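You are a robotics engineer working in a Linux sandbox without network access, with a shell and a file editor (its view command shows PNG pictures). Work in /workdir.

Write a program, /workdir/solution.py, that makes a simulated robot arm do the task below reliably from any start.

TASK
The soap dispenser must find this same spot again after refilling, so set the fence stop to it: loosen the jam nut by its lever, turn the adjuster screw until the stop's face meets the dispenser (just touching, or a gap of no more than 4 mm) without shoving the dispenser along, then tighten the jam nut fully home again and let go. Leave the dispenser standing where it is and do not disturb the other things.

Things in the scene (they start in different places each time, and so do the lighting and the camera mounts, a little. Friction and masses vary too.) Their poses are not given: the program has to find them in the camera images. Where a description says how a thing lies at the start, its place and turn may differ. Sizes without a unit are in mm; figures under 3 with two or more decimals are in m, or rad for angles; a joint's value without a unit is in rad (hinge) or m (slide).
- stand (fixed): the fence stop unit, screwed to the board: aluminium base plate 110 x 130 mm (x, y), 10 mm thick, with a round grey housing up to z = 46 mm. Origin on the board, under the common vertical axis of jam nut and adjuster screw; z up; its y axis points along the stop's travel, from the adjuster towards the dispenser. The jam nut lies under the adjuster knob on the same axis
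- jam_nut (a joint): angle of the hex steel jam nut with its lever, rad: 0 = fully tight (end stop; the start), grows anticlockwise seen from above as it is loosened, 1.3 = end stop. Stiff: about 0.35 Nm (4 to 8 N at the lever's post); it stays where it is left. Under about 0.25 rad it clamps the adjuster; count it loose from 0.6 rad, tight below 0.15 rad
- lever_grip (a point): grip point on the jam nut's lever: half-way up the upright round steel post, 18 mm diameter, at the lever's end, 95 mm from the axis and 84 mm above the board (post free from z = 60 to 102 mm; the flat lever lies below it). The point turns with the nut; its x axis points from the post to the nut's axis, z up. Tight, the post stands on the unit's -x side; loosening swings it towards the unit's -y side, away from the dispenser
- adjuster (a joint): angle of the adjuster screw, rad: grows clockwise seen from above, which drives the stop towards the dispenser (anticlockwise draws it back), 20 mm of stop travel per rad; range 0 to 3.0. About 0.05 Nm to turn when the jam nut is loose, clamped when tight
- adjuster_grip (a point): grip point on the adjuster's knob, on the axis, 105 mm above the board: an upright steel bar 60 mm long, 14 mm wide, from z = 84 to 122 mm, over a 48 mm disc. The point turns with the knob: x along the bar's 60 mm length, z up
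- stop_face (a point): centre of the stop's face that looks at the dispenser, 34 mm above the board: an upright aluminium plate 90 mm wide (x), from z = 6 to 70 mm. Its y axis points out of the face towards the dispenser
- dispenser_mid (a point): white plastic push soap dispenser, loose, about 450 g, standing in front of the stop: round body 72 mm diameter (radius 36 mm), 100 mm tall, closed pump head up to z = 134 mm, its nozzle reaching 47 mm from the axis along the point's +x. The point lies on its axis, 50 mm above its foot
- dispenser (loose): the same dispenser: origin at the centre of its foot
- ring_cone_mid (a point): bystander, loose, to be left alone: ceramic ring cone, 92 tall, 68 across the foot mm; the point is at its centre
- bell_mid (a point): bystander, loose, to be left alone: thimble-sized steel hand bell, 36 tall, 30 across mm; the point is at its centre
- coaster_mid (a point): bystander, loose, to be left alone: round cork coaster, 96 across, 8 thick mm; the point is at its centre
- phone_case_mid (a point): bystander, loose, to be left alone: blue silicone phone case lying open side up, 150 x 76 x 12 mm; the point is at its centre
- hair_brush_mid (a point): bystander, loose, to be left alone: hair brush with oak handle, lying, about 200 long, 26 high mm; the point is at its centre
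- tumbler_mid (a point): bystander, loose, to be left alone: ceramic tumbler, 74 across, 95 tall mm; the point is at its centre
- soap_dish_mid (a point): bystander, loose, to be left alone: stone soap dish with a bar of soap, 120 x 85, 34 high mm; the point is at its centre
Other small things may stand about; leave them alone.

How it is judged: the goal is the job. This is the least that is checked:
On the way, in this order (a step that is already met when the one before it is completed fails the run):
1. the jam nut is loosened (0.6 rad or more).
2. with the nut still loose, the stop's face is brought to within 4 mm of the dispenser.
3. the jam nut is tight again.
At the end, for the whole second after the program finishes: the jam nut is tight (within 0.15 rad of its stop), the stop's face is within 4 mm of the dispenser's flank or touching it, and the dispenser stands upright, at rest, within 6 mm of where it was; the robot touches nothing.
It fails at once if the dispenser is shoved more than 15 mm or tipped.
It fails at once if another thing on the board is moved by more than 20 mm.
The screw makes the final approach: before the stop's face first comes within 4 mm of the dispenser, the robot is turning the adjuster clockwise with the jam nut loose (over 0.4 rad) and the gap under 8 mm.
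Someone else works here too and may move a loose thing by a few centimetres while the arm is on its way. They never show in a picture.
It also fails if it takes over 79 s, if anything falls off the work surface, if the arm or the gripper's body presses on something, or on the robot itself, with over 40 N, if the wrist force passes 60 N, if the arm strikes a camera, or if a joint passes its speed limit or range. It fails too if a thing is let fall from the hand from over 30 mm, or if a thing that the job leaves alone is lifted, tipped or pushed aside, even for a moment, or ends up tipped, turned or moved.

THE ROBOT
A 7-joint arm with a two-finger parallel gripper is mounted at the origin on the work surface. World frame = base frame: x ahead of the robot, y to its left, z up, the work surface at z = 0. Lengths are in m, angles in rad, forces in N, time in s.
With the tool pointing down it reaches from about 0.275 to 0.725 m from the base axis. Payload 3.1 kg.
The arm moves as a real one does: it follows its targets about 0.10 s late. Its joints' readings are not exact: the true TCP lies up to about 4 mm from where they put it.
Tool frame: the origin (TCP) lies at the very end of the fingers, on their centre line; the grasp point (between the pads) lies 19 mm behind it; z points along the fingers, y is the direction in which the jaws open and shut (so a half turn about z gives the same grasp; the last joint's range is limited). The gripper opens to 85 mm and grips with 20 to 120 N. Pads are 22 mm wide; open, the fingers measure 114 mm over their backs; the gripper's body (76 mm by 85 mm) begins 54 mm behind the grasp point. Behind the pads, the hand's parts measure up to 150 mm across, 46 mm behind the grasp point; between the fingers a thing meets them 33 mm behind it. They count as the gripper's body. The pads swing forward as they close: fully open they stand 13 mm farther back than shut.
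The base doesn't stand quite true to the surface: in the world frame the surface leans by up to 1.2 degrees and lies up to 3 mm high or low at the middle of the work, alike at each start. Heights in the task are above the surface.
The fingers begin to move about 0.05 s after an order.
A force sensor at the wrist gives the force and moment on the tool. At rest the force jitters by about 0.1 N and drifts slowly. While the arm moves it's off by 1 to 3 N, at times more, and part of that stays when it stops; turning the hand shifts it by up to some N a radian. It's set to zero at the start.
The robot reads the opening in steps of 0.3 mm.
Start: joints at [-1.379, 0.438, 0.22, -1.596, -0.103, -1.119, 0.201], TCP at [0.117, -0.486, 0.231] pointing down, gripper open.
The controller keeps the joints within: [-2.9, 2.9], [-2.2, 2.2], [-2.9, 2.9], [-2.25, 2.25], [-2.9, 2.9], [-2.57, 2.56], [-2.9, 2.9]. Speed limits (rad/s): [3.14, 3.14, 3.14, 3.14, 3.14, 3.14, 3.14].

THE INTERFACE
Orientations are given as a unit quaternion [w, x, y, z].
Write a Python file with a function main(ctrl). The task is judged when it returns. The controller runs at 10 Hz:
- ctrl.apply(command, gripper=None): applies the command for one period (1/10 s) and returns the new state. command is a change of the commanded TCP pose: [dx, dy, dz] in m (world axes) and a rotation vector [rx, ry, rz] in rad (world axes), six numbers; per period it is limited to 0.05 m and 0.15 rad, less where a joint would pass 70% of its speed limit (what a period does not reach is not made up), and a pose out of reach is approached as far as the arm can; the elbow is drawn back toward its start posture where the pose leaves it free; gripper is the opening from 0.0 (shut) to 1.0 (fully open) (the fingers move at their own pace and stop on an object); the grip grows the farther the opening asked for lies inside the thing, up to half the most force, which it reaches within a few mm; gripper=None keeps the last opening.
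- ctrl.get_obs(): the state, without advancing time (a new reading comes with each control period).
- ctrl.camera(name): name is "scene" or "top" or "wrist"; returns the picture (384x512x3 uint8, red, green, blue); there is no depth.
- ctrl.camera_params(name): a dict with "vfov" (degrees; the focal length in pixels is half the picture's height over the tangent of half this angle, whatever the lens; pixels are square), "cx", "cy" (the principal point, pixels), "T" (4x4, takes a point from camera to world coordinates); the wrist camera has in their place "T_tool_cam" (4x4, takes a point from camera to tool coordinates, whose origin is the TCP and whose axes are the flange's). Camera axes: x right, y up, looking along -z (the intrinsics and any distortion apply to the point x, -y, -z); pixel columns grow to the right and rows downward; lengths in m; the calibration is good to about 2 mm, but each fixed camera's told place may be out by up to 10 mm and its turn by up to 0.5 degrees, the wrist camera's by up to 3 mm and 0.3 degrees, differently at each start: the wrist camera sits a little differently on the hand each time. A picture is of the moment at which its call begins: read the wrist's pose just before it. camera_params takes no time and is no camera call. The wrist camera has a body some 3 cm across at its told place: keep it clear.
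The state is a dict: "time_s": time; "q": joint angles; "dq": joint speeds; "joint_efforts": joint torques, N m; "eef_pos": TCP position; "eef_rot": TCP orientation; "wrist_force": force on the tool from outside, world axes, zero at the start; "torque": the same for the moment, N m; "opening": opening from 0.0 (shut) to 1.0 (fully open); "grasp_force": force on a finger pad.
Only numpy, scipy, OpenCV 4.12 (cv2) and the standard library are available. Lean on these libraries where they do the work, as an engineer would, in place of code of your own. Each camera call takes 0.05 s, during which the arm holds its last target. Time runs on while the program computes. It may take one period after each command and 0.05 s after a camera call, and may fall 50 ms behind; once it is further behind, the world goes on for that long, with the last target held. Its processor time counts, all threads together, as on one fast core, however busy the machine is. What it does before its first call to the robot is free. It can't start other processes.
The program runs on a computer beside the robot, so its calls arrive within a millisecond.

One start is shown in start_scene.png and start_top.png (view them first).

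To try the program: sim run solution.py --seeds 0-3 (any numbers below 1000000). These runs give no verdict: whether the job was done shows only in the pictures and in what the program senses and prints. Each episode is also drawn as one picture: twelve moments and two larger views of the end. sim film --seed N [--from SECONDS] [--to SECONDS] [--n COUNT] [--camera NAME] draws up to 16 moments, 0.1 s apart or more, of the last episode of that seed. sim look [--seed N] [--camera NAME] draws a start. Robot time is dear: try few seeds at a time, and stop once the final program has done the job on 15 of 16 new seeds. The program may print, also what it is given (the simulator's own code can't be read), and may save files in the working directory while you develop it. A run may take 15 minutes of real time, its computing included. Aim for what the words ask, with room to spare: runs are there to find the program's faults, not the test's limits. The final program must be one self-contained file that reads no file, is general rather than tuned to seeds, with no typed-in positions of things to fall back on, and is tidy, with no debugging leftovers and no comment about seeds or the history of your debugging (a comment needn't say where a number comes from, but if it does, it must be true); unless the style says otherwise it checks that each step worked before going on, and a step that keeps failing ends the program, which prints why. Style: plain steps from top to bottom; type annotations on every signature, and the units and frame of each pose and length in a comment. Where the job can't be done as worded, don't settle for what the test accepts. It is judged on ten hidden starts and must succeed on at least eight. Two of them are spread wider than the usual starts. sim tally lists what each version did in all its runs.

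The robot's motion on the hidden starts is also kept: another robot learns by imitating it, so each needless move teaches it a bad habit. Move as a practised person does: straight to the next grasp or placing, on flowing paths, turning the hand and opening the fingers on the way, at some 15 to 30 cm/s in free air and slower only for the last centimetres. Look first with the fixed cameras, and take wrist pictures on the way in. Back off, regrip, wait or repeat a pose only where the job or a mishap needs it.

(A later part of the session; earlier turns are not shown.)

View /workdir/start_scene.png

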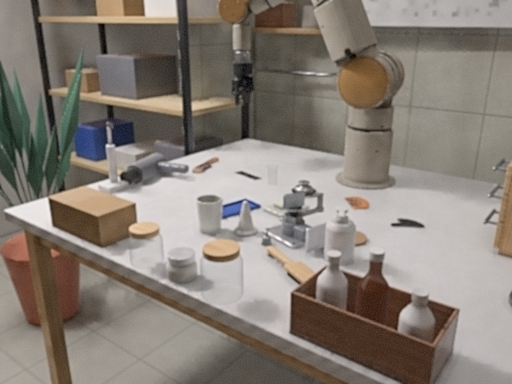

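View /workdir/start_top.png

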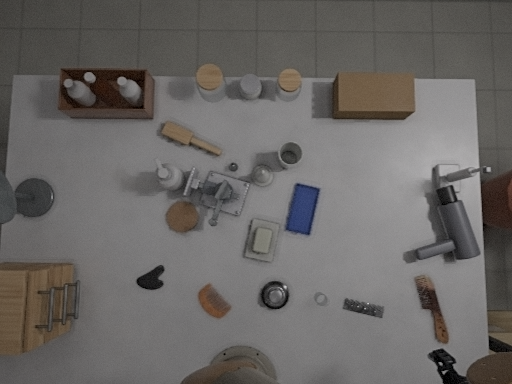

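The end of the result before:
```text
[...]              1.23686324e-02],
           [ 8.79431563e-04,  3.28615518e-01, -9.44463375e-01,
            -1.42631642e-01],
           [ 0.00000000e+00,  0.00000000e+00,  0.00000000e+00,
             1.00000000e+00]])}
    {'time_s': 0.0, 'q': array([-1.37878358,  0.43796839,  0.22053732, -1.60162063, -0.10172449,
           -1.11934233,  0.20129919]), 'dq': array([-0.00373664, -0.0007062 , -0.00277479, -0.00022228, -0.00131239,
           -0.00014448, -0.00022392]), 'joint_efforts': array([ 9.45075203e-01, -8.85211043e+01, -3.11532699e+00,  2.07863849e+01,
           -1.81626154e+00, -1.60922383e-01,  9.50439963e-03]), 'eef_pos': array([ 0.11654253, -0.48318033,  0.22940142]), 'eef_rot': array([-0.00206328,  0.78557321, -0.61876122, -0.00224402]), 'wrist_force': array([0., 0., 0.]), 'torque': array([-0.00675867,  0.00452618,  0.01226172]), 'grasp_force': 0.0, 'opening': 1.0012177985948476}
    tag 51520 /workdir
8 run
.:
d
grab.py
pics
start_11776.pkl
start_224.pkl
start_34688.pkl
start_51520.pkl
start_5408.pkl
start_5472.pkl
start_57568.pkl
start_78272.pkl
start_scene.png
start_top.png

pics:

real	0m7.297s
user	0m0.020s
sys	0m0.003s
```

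```bash
cd /workdir; i=0; for t in 78272 5472 57568 5408 11776 224 34688 51520; do mv start_$t.pkl d/s$i.pkl; i=$((i+1)); done; ls d pics
cat > mont.py <<'E'
import pickle,cv2,numpy as np
T=[];S=[]
for i in range(8):
    d=pickle.load(open(f'd/s{i}.pkl','rb'))
    T.append(cv2.resize(d['top'][0][100:300,140:380],None,fx=2,fy=2,interpolation=cv2.INTER_CUBIC))
    S.append(cv2.resize(d['scene'][0][130:330,160:400],None,fx=2,fy=2,interpolation=cv2.INTER_CUBIC))
for n,L in (('t',T),('s',S)):
    cv2.imwrite(f'm{n}.png',np.vstack([np.hstack(L[:4]),np.hstack(L[4:])])[:,:,::-1])
E
python3 mont.py
```

View /workdir/mt.png

View /workdir/ms.png

```text
d:
s0.pkl
s1.pkl
s2.pkl
s3.pkl
s4.pkl
s5.pkl
s6.pkl
s7.pkl

pics:
```

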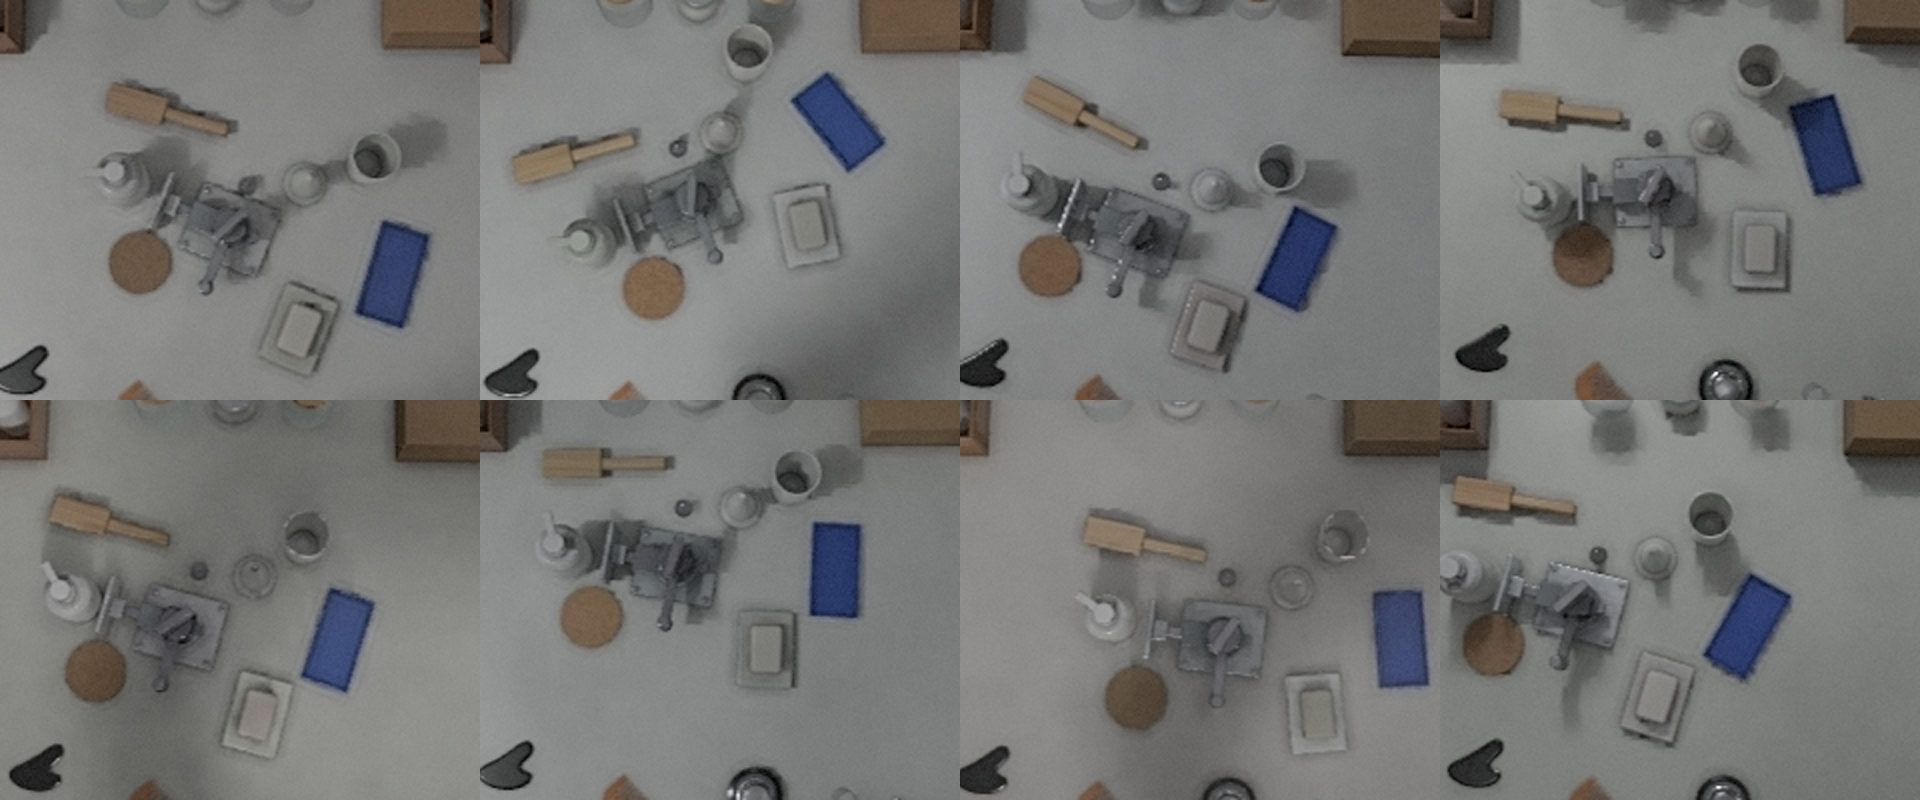

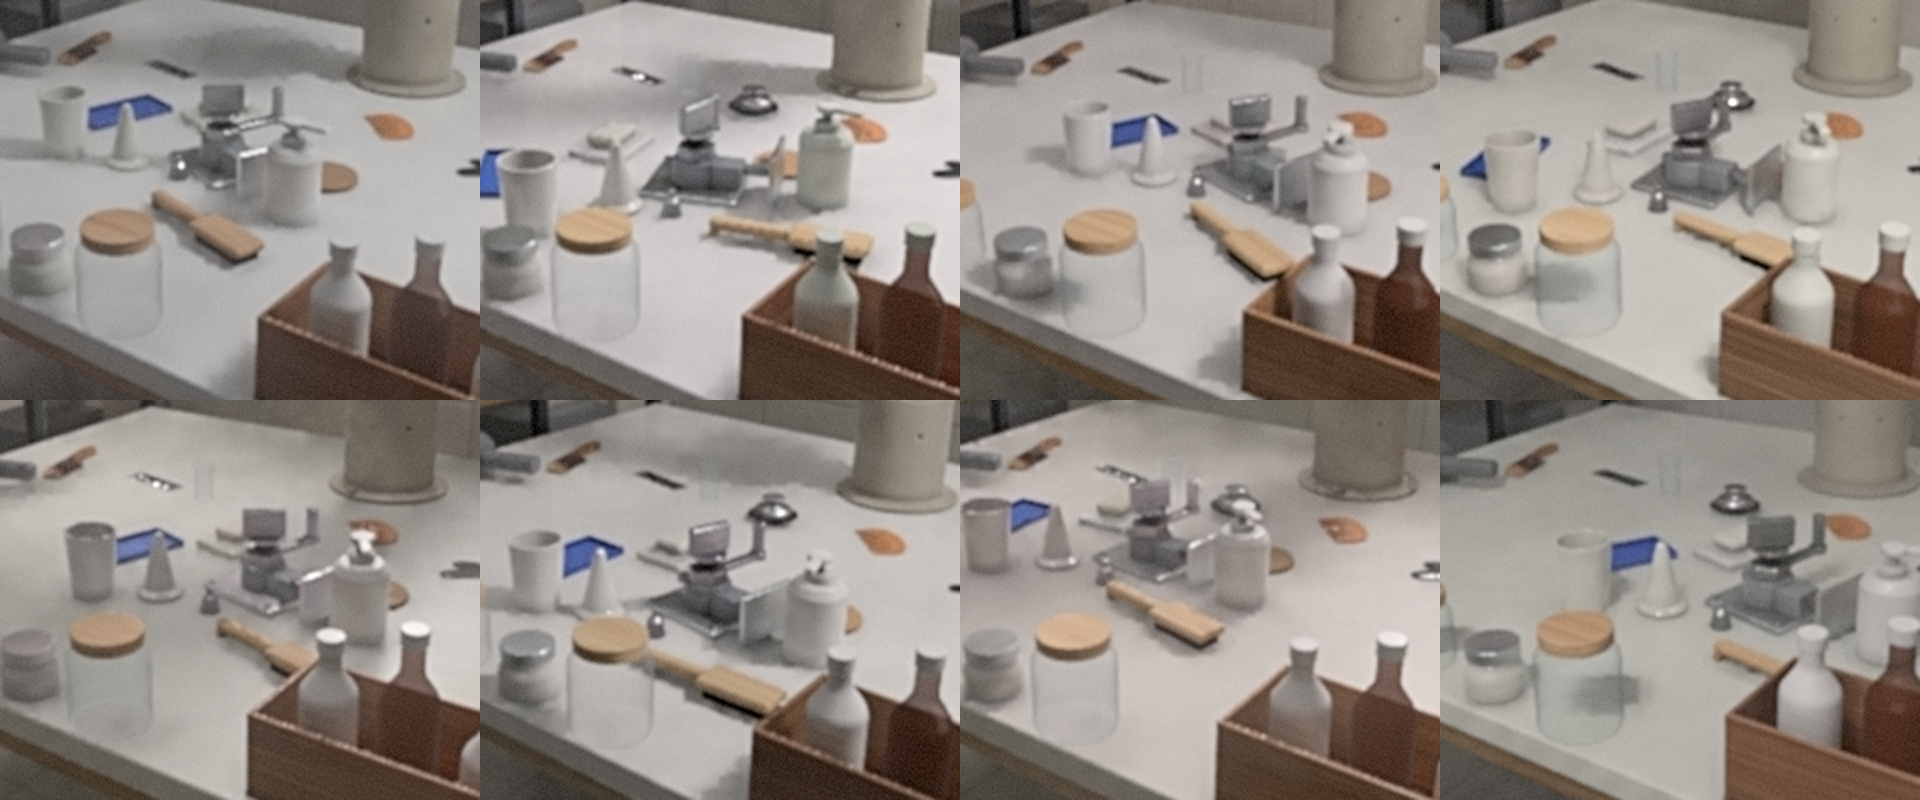

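```bash
cd /workdir; cat > explore.py <<'E'
import numpy as np, cv2, pickle
from scipy.spatial.transform import Rotation as R
def rot(o): return R.from_quat(o['eef_rot'],scalar_first=True)
def down(y): return R.from_euler('z',y)*R.from_euler('x',np.pi)
def main(ctrl):
    p=ctrl.camera_params('top');T=p['T'];f=192/np.tan(np.radians(p['vfov']/2))
    d=T[:3,:3]@np.array([(247.5-p['cx'])/f,-(196-p['cy'])/f,-1]);c=T[:3,3]+d*(0.01-T[2,3])/d[2];c[2]=0
    print(c)
    o=ctrl.get_obs();P=o['eef_pos'].copy();Q=rot(o);Y=np.arctan2(*Q.as_matrix()[1::-1,0])
    out=[]
    for dx,dy,z,y in [(-.03,0,.25,0),(0,.06,.2,0),(-.05,.12,.19,0),(-.095,0,.15,0),(0,.1,.19,1.57),(0,0,.16,1.57),(0,0.02,.18,2.6),(0,0.1,.18,2.6),(0,0.05,.2,-1.57)]:
        g=c+[dx,dy,z];n=int(max(np.linalg.norm(g-P)/.02,abs(y-Y)/.09,5));P0=P.copy();Y0=Y
        for i in range(1,n+1):
            s=i/n;s=s*s*(3-2*s);p2=P0+(g-P0)*s;q2=down(Y0+(y-Y0)*s)
            o=ctrl.apply(np.r_[p2-P,(q2*Q.inv()).as_rotvec()]);P=p2;Q=q2
        Y=y
        for i in range(5):o=ctrl.apply(np.zeros(6))
        print(np.round(o['eef_pos']-P,4),np.round((rot(o)*Q.inv()).as_rotvec(),3),np.round(o['q'],2),np.round(o['wrist_force'],2),np.round(o['torque'],3))
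        out.append((o,ctrl.camera('wrist'),ctrl.camera_params('wrist')))
    pickle.dump(out,open('d/w3.pkl','wb'))
E
sim run explore.py --seeds 3; python3 -c "
import pickle,cv2,numpy as np
L=[x[1] for x in pickle.load(open('d/w3.pkl','rb'))]
cv2.imwrite('m.png',cv2.resize(np.vstack([np.hstack(L[i:i+3]) for i in (0,3,6)])[:,:,::-1],None,fx=1.3,fy=1.3,interpolation=cv2.INTER_CUBIC))"
```

View /workdir/m.png

```text
seed 3: ran (19.45 s)
  peaks (forces smoothed over 0.04 s; joint_speed as a share of its limit): {'wrist_N': 2.67, 'joint_speed': 0.39}
  printed:
    [0.55942494 0.00747616 0.        ]
    [ 0.0004 -0.0034  0.002 ] [-0.002 -0.006 -0.   ] [-0.24  0.41  0.51 -1.58 -0.22 -1.2   0.31] [-0.6  -0.09 -0.4 ] [ 0.018  0.022 -0.014]
    [ 0.0008 -0.0039  0.0031] [-0.002 -0.008 -0.002] [-0.08  0.55  0.46 -1.51 -0.26 -1.13  0.43] [-0.22 -0.11  0.08] [ 0.024  0.027 -0.001]
    [ 0.0001 -0.0037  0.0024] [-0.001 -0.007 -0.002] [ 0.09  0.49  0.37 -1.64 -0.2  -1.04  0.52] [-0.13 -0.06 -0.41] [ 0.019  0.016 -0.001]
    [-0.0008 -0.0041  0.0019] [-0.001 -0.005 -0.003] [-0.04  0.46  0.23 -1.85 -0.14 -0.84  0.26] [-0.66  0.19 -0.51] [ 0.024  0.025 -0.   ]
    [ 0.0005 -0.003   0.002 ] [ 0.006 -0.001 -0.   ] [-0.07  0.56  0.54 -1.53 -0.3  -1.13 -1.04] [-0.45 -0.37 -0.59] [0.013 0.025 0.006]
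    [-0.0009 -0.0034  0.0015] [ 0.006  0.002 -0.001] [-0.17  0.6   0.42 -1.56 -0.26 -1.04 -1.25] [-0.41 -0.49 -0.52] [-0.001 -0.001 -0.003]
    [ 0.0005 -0.003   0.002 ] [ 0.004  0.004 -0.001] [-0.2   0.56  0.52 -1.57 -0.3  -1.1  -2.21] [-0.22 -0.46 -0.48] [-0.01  -0.     0.005]
    [ 0.0003 -0.0037  0.0021] [ 0.003  0.005 -0.003] [-0.02  0.59  0.47 -1.51 -0.28 -1.11 -2.09] [-0.07 -0.2  -0.55] [0.009 0.009 0.016]
    [-0.     -0.003   0.0019] [-0.006  0.001 -0.001] [ 0.22  0.69 -0.04 -1.29  0.02 -1.17  1.75] [-0.32 -0.07 -0.35] [ 0.02   0.002 -0.003]
seed 3 drawn, picture: /workdir/pics/film_9_3.png
1 run
```

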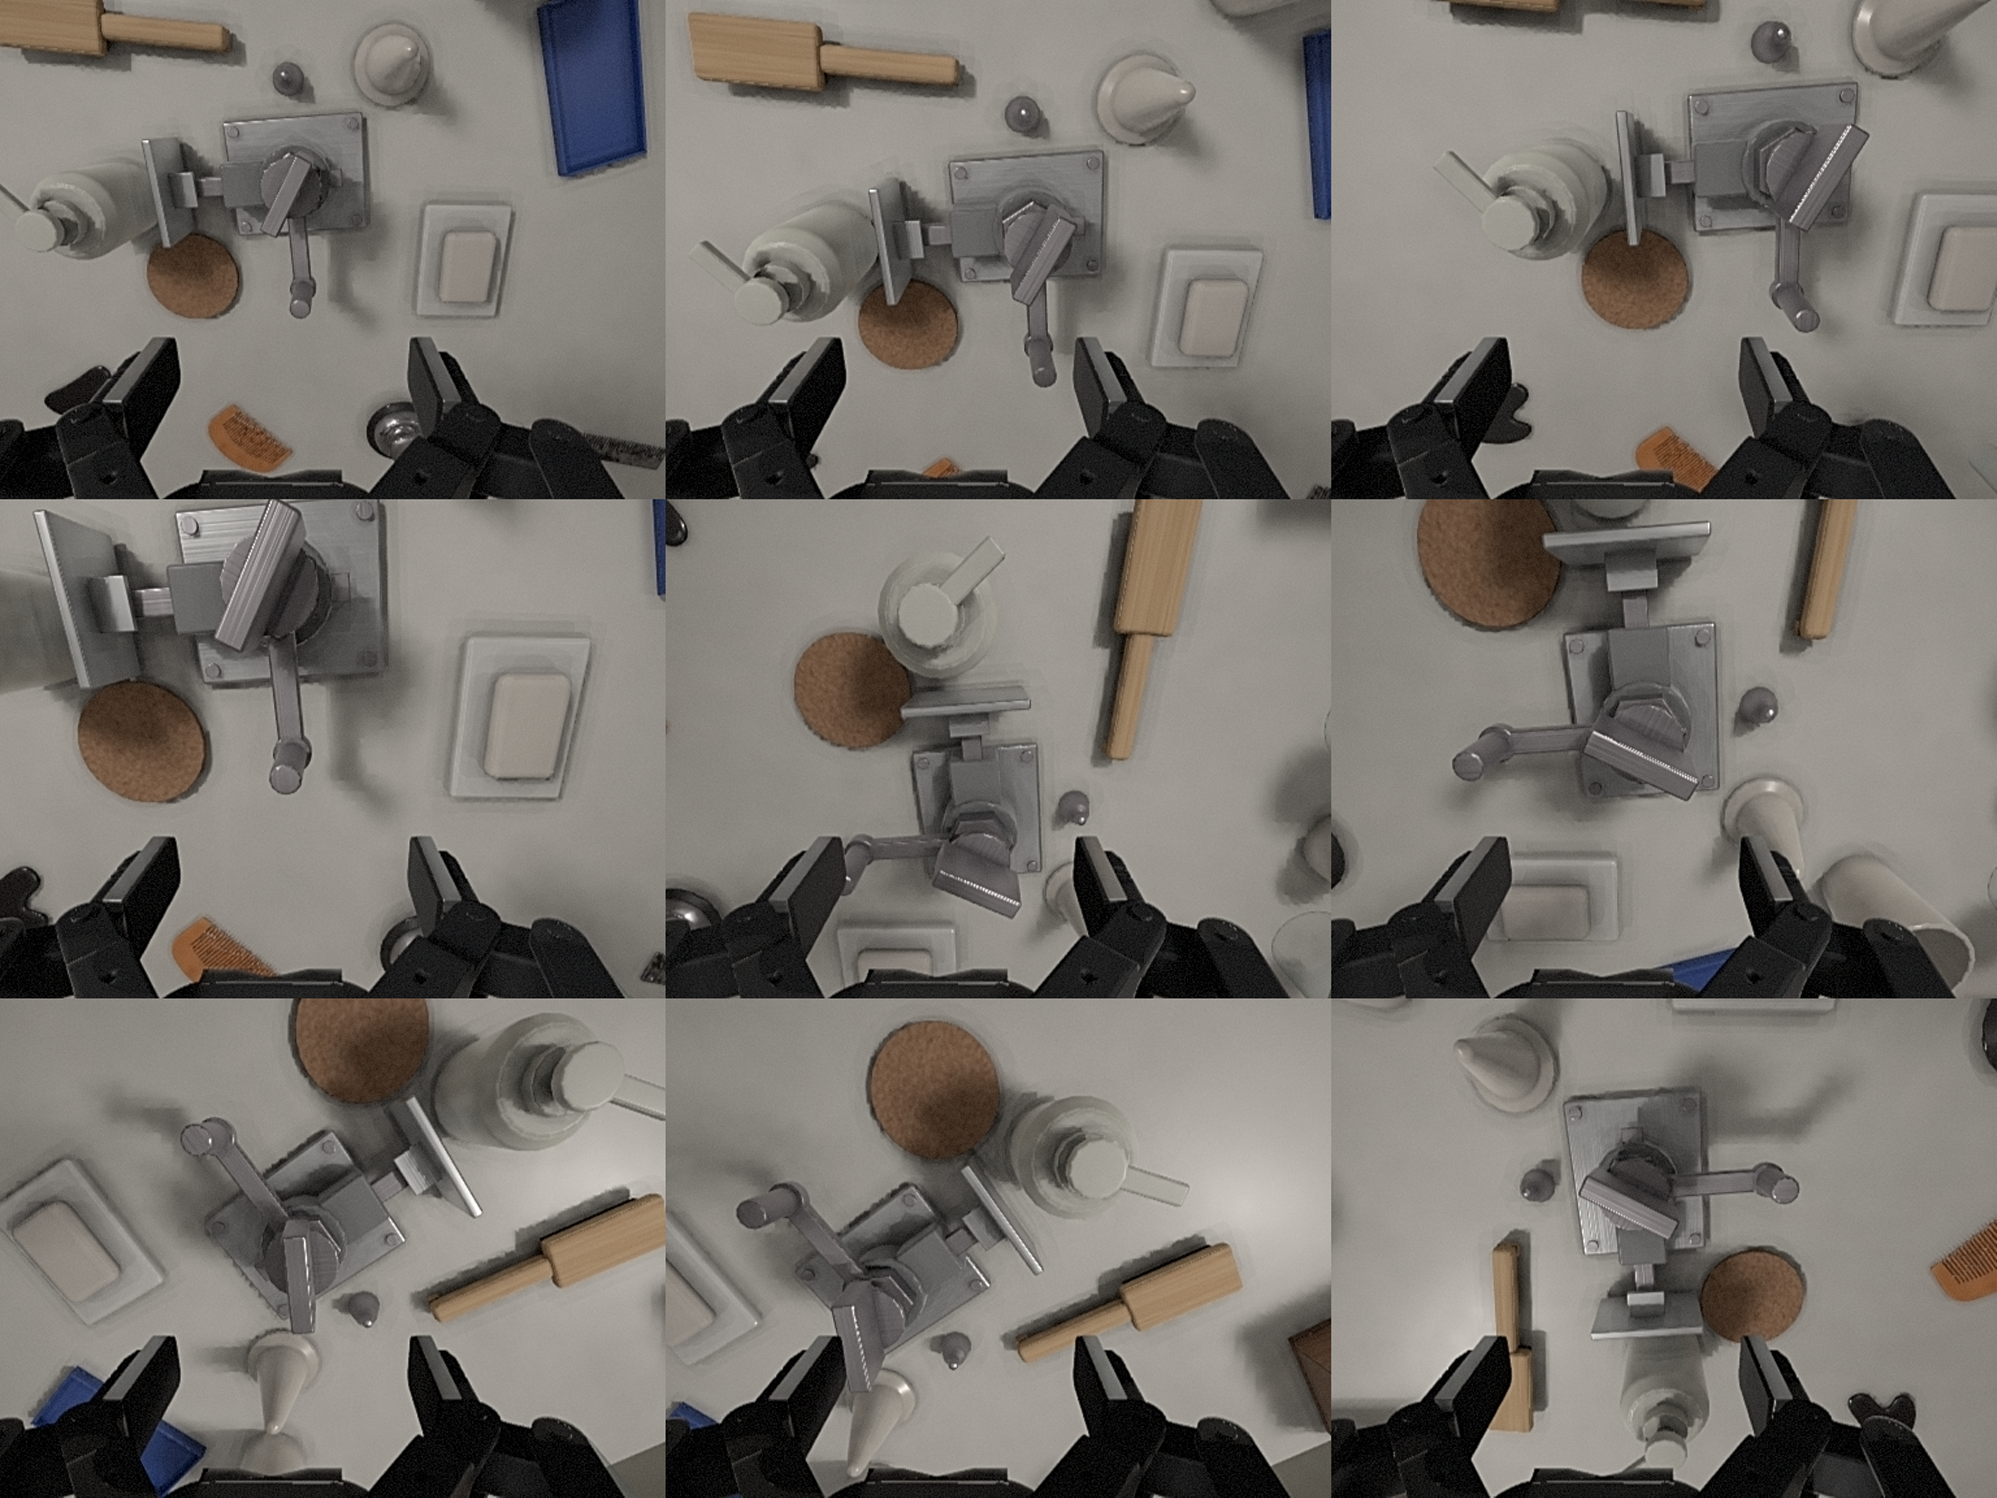

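```bash
cd /workdir; python3 -c "
import pickle,cv2,numpy as np
L=[x[1] for x in pickle.load(open('d/w3.pkl','rb'))]
def z(i,x,y): return cv2.resize(np.clip((L[i][y:y+220,x:x+330].astype(float)-40)*1.7,0,255).astype(np.uint8),None,fx=3,fy=3,interpolation=cv2.INTER_CUBIC)
cv2.imwrite('m.png',np.vstack([np.hstack([z(0,0,50),z(1,10,90)]),np.hstack([z(5,70,0),z(6,180,0)])])[:,:,::-1])
S=[cv2.resize(pickle.load(open(f'd/s{i}.pkl','rb'))['scene'][0][160:270,230:380],None,fx=6,fy=6,interpolation=cv2.INTER_CUBIC) for i in (1,3,5,2)]
cv2.imwrite('m2.png',np.vstack([np.hstack(S[:2]),np.hstack(S[2:])])[:,:,::-1])"
```

View /workdir/m.png

View /workdir/m2.png

View /workdir/pics/film_9_3.png

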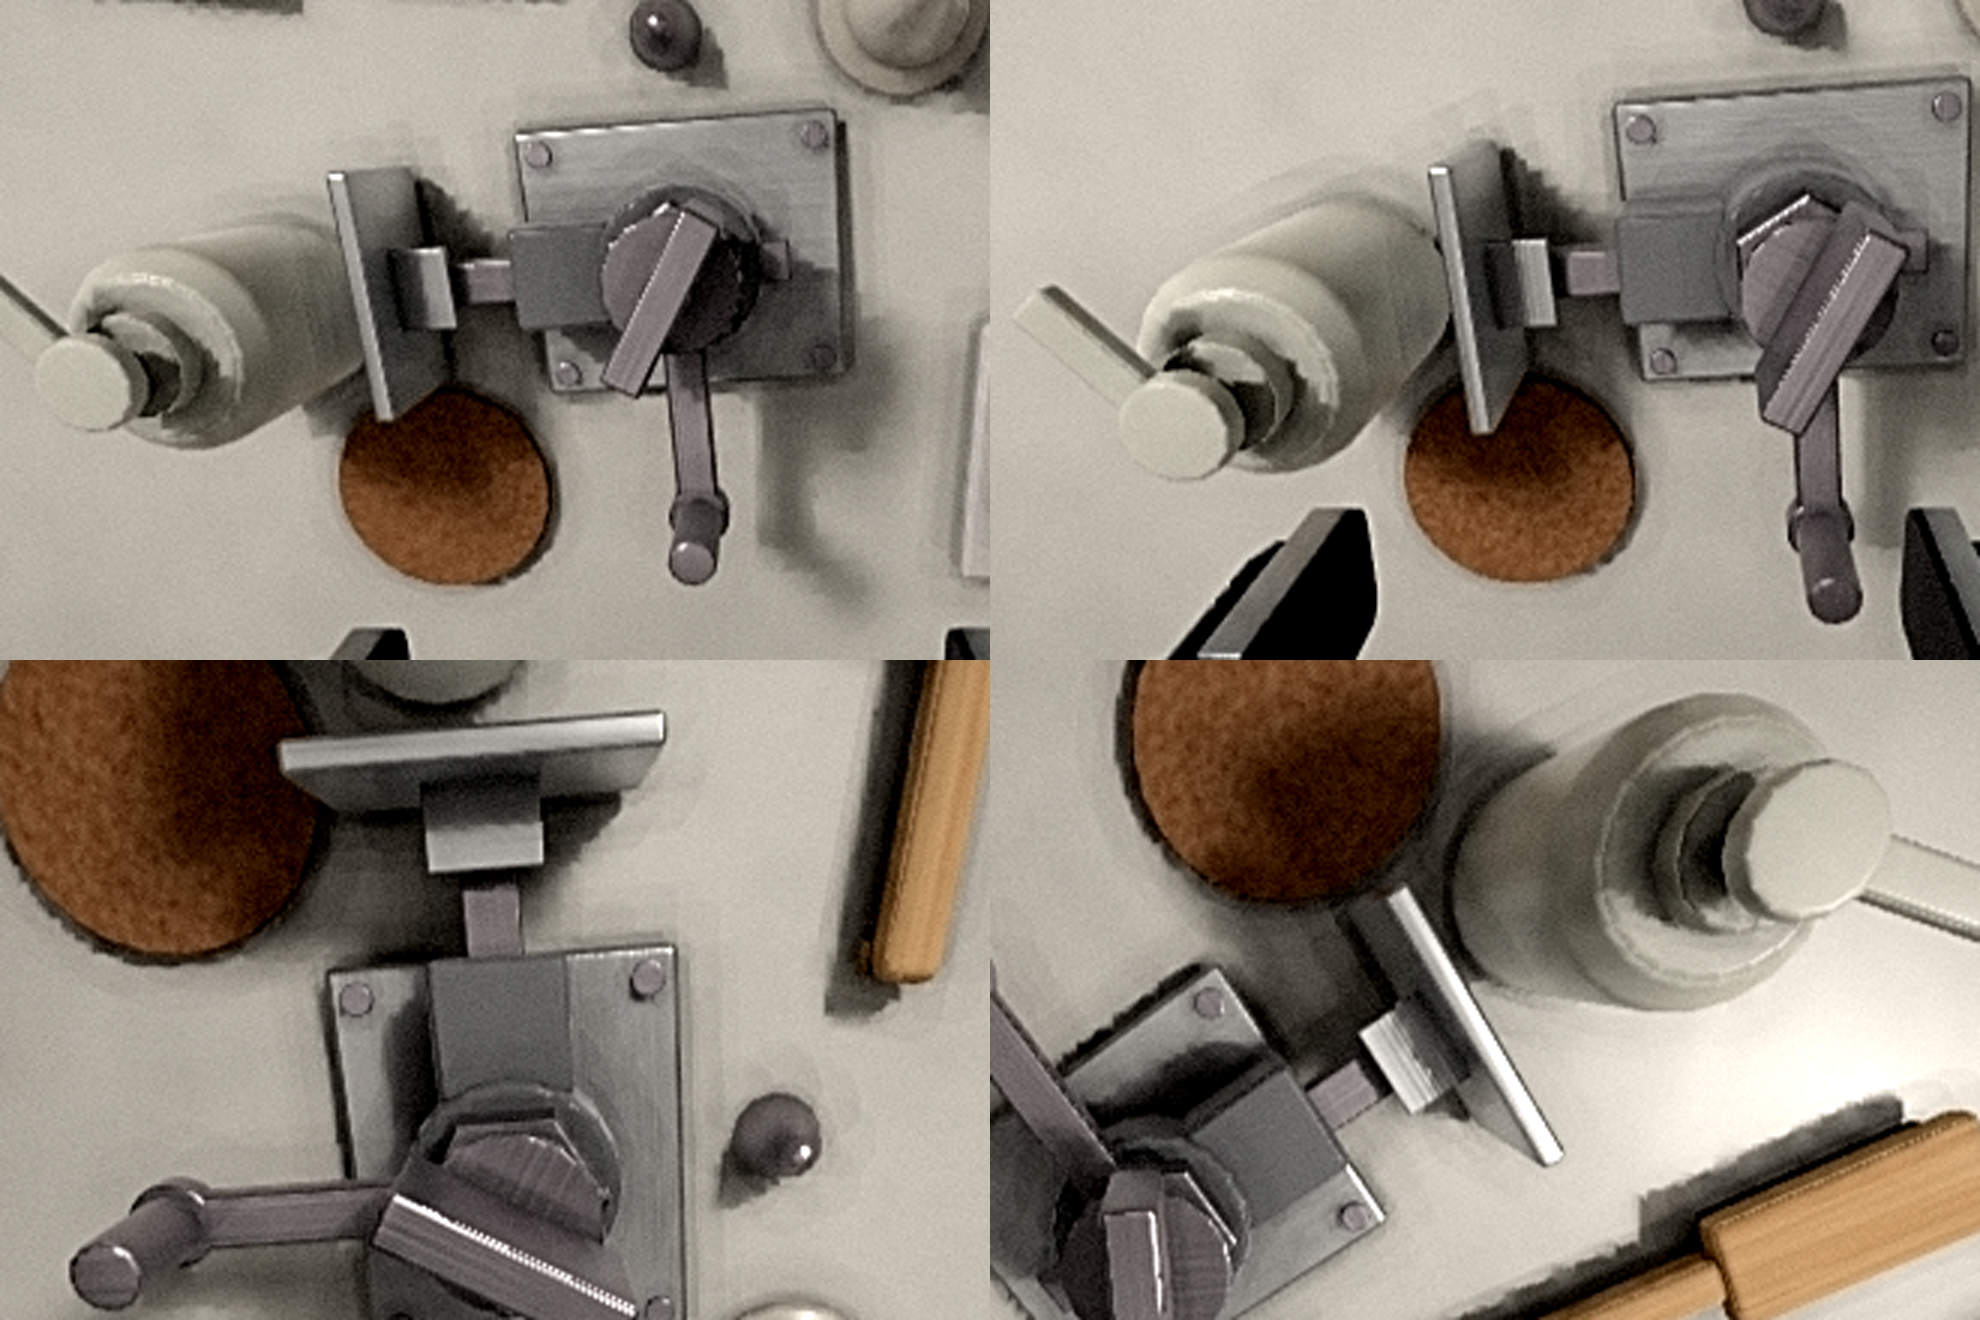

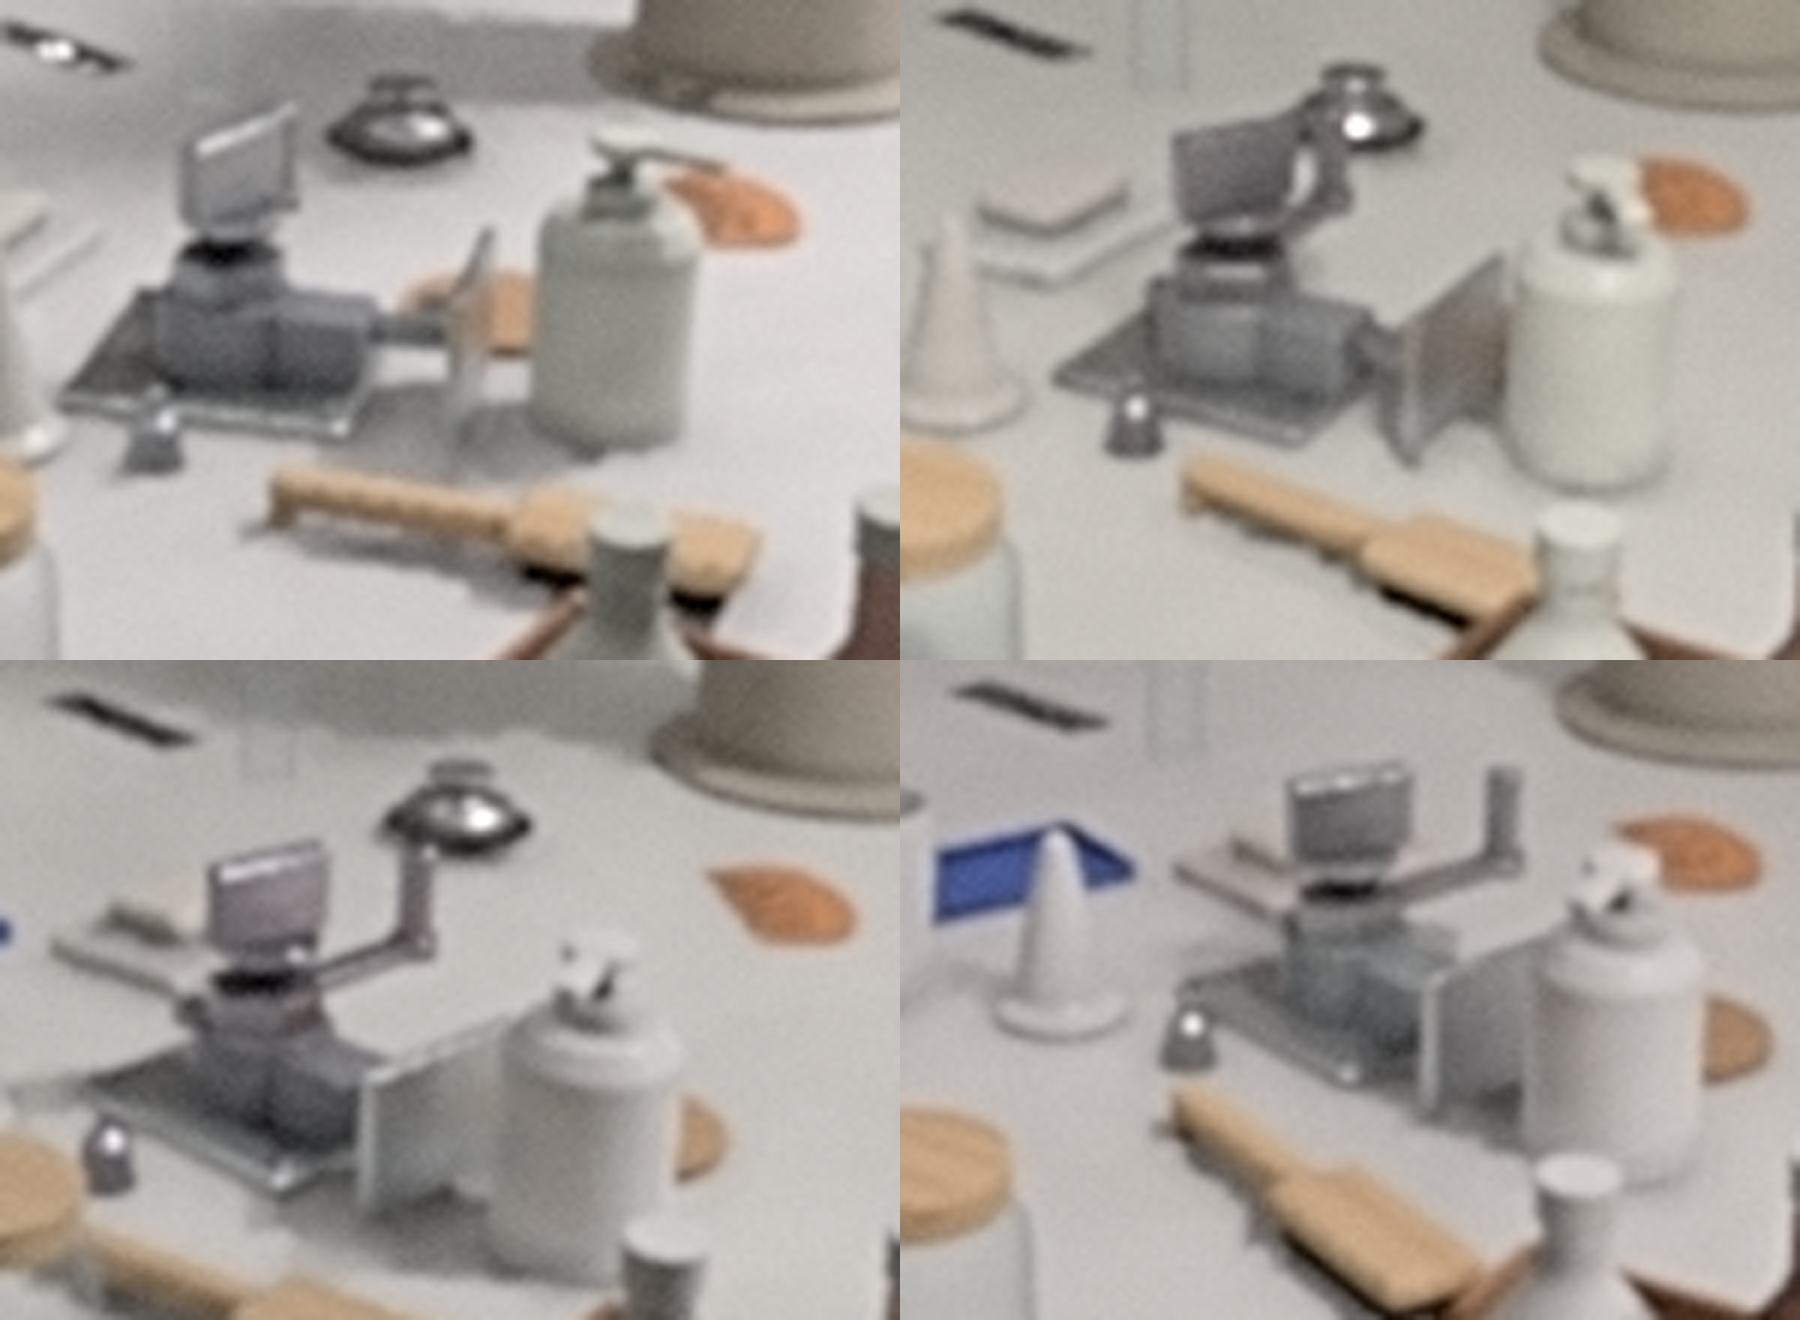

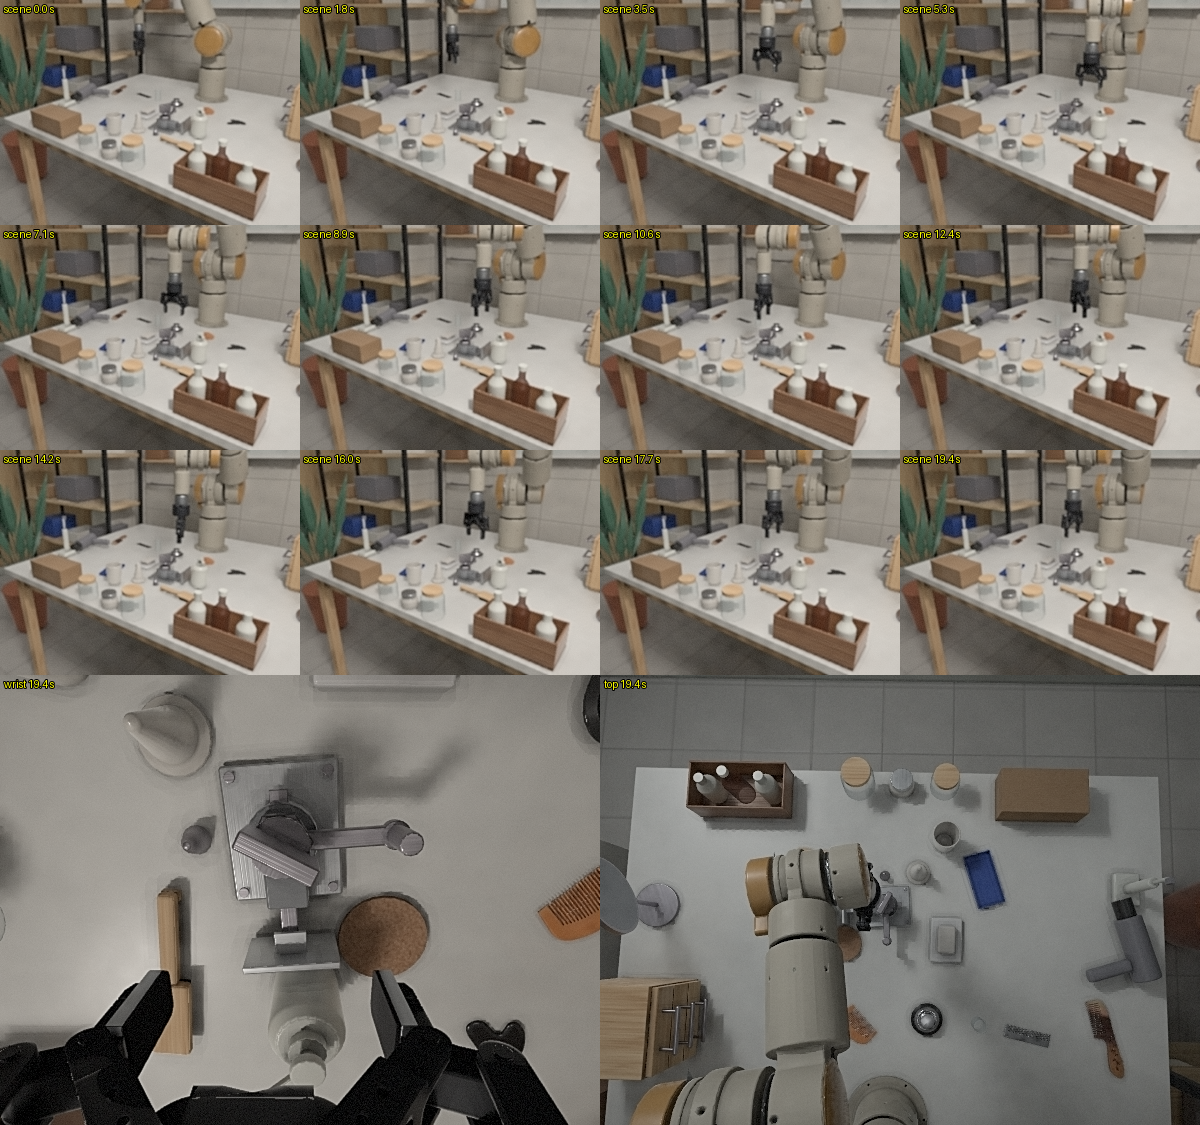

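```bash
cd /workdir; cat > ba.py <<'E'
import pickle,numpy as np
from scipy.optimize import least_squares
from scipy.spatial.transform import Rotation as R
np.set_printoptions(precision=1,suppress=True)
W=pickle.load(open('d/w3.pkl','rb'))
O={0:((0,50,0,0),dict(ppp=(515,132),ppm=(833,110),pmm=(843,373),pmp=(553,392),spp=(538,153),spm=(814,134),smm=(822,356),smp=(568,373),fp=(329,173),bp=(344,172),fm=(379,420),bm=(393,419),k1=(685,210),k2=(718,225),k3=(637,396),k4=(606,383),post=(693,562),head=(83,382),gp=(510,231),gm=(521,331),cbp=(443,246),cbm=(456,328),cfp=(414,249),cfm=(428,329))),
1:((10,90,990,0),dict(ppp=(1616,103),ppm=(1968,77),pmm=(1966,364),pmp=(1645,380),spp=(1640,128),spm=(1946,105),smm=(1945,342),smp=(1662,360),fp=(1429,168),bp=(1447,167),fm=(1473,433),bm=(1489,432),k1=(1873,232),k2=(1908,250),k3=(1800,431),k4=(1763,415),post=(1835,598),head=(1174,424),gp=(1619,213),gm=(1628,322),cbp=(1546,239),cbm=(1555,324),cfp=(1513,241),cfm=(1524,326))),
5:((70,0,0,660),dict(ppp=(675,944),pmp=(331,970),spp=(648,977),smp=(356,998),spm=(660,1308),fp=(664,711),bp=(664,741),fm=(279,742),bm=(282,770),k4=(395,1193),k3=(373,1247),post=(105,1277),gp=(567,955),gm=(430,963),cbp=(543,864),cbm=(430,872),cfp=(542,822),cfm=(427,830))),
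6:((180,0,990,660),dict(ppp=(1386,1219),pmp=(1215,968),spp=(1354,1216),smp=(1210,1001),fp=(1563,1155),bp=(1545,1166),fm=(1405,886),bm=(1385,898),head=(1817,836),k3=(1107,1215),k4=(1156,1212),cbm=(1360,1037),cbp=(1414,1113)))}
names=list(O[0][1])
def res(x,usek):
    P=x[:3*len(names)].reshape(-1,3);r=x[3*len(names):];out=[]
    Ru=R.from_rotvec(r[3:6]);k=r[6]*usek
    for j,(v,((ox,oy,sx,sy),pts)) in enumerate(O.items()):
        o,_,p=W[v];T=np.eye(4);T[:3,:3]=R.from_quat(o['eef_rot'],scalar_first=True).as_matrix();T[:3,3]=o['eef_pos'];T=T@p['T_tool_cam']
        f=192/np.tan(np.radians(p['vfov']/2));e=r[13+6*j:19+6*j];he=r[7:13]
        for n,(u,w) in pts.items():
            X=Ru.apply(P[names.index(n)]/1e3)+r[:3];c=R.from_rotvec(e[3:]+he[3:]).apply(T[:3,:3].T@(X-T[:3,3]))+e[:3]+he[:3]
            a=np.array([c[0],-c[1]])/-c[2];a=a*(1+k*a@a)
            out+=list(a*f+[p['cx'],p['cy']]-[(u-sx+.5)/3-.5+ox,(w-sy+.5)/3-.5+oy])
        out+=list(e[:3]/.001*.4)+list(e[3:]/.002*.4)
    out+=list(he[:3]/.002*.4)+list(he[3:]/.004*.4)
    g=lambda n:P[names.index(n)]
    out+=list(g('post')-[-95,0,102])+list(sum(g(f'k{i}') for i in (1,2,3,4))/4-[0,0,122])+[g(n)[2]-10 for n in names[:4]]+[abs(g(n)[0])-55 for n in names[:4]]+[g(n)[2]-70 for n in('fp','fm')]+[r[6]*.01]
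    return np.array(out)
for usek in (0,1):
    x=np.r_[np.tile([0,0,30.],len(names))+np.random.rand(3*len(names)),.56,.007,0,np.zeros(10+24)]
    x[0]=x[3]=55;x[6]=x[9]=-55
    s=least_squares(res,x,args=(usek,),x_scale='jac');r=s.x[3*len(names):]
    print('cost',s.cost,'pose',r[:6]*1e3,'k',r[6],'he',r[7:13]*1e3)
    print({n:np.round(s.x[3*i:3*i+3],1).tolist() for i,n in enumerate(names)})
E
python3 ba.py
```

```text
cost 12.633153673223715 pose [562.6  16.3  -3.8 -23.7   5.   65.2] k 2.557010844184758e-17 he [ 0.8 -2.3 -0.8  2.1  3.9  1.7]
{'ppp': [54.3, 66.3, 9.7], 'ppm': [54.8, -61.3, 10.0], 'pmm': [-54.6, -62.3, 10.0], 'pmp': [-54.1, 65.4, 9.8], 'spp': [45.3, 57.5, 11.8], 'spm': [45.9, -53.5, 9.8], 'smm': [-43.9, -53.1, 14.5], 'smp': [-46.3, 57.4, 9.9], 'fp': [44.0, 117.3, 70.0], 'bp': [43.9, 111.3, 70.5], 'fm': [-45.3, 116.9, 70.2], 'bm': [-45.4, 111.0, 70.7], 'k1': [28.0, -10.3, 123.7], 'k2': [22.8, -19.3, 123.0], 'k3': [-27.7, 9.7, 121.3], 'k4': [-22.1, 19.9, 120.8], 'post': [-95.6, 0.0, 102.1], 'head': [-10.7, 176.6, 130.9], 'gp': [19.2, 65.4, 38.4], 'gm': [-18.9, 65.7, 42.6], 'cbp': [14.6, 89.2, 48.6], 'cbm': [-15.2, 88.5, 51.8], 'cfp': [15.0, 98.6, 52.5], 'cfm': [-14.6, 98.4, 54.1]}
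cost 12.575264828495849 pose [562.6  16.4  -4.1 -22.9   5.1  65.2] k 0.007408541093822123 he [ 0.8 -2.4 -0.8  2.   3.7  1.7]
{'ppp': [54.3, 66.2, 9.7], 'ppm': [54.8, -61.4, 10.0], 'pmm': [-54.6, -62.3, 10.0], 'pmp': [-54.1, 65.3, 9.8], 'spp': [45.3, 57.4, 11.7], 'spm': [45.9, -53.5, 9.9], 'smm': [-43.9, -53.1, 14.5], 'smp': [-46.3, 57.4, 9.8], 'fp': [44.0, 117.2, 70.0], 'bp': [43.9, 111.2, 70.5], 'fm': [-45.2, 116.7, 70.2], 'bm': [-45.3, 110.9, 70.8], 'k1': [28.0, -10.3, 123.7], 'k2': [22.8, -19.3, 123.0], 'k3': [-27.7, 9.7, 121.3], 'k4': [-22.1, 19.9, 120.8], 'post': [-95.6, 0.0, 102.1], 'head': [-10.7, 176.1, 130.8], 'gp': [19.3, 65.4, 38.3], 'gm': [-19.0, 65.7, 42.5], 'cbp': [14.6, 89.2, 48.5], 'cbm': [-15.2, 88.4, 51.8], 'cfp': [15.0, 98.6, 52.4], 'cfm': [-14.6, 98.4, 54.1]}
```

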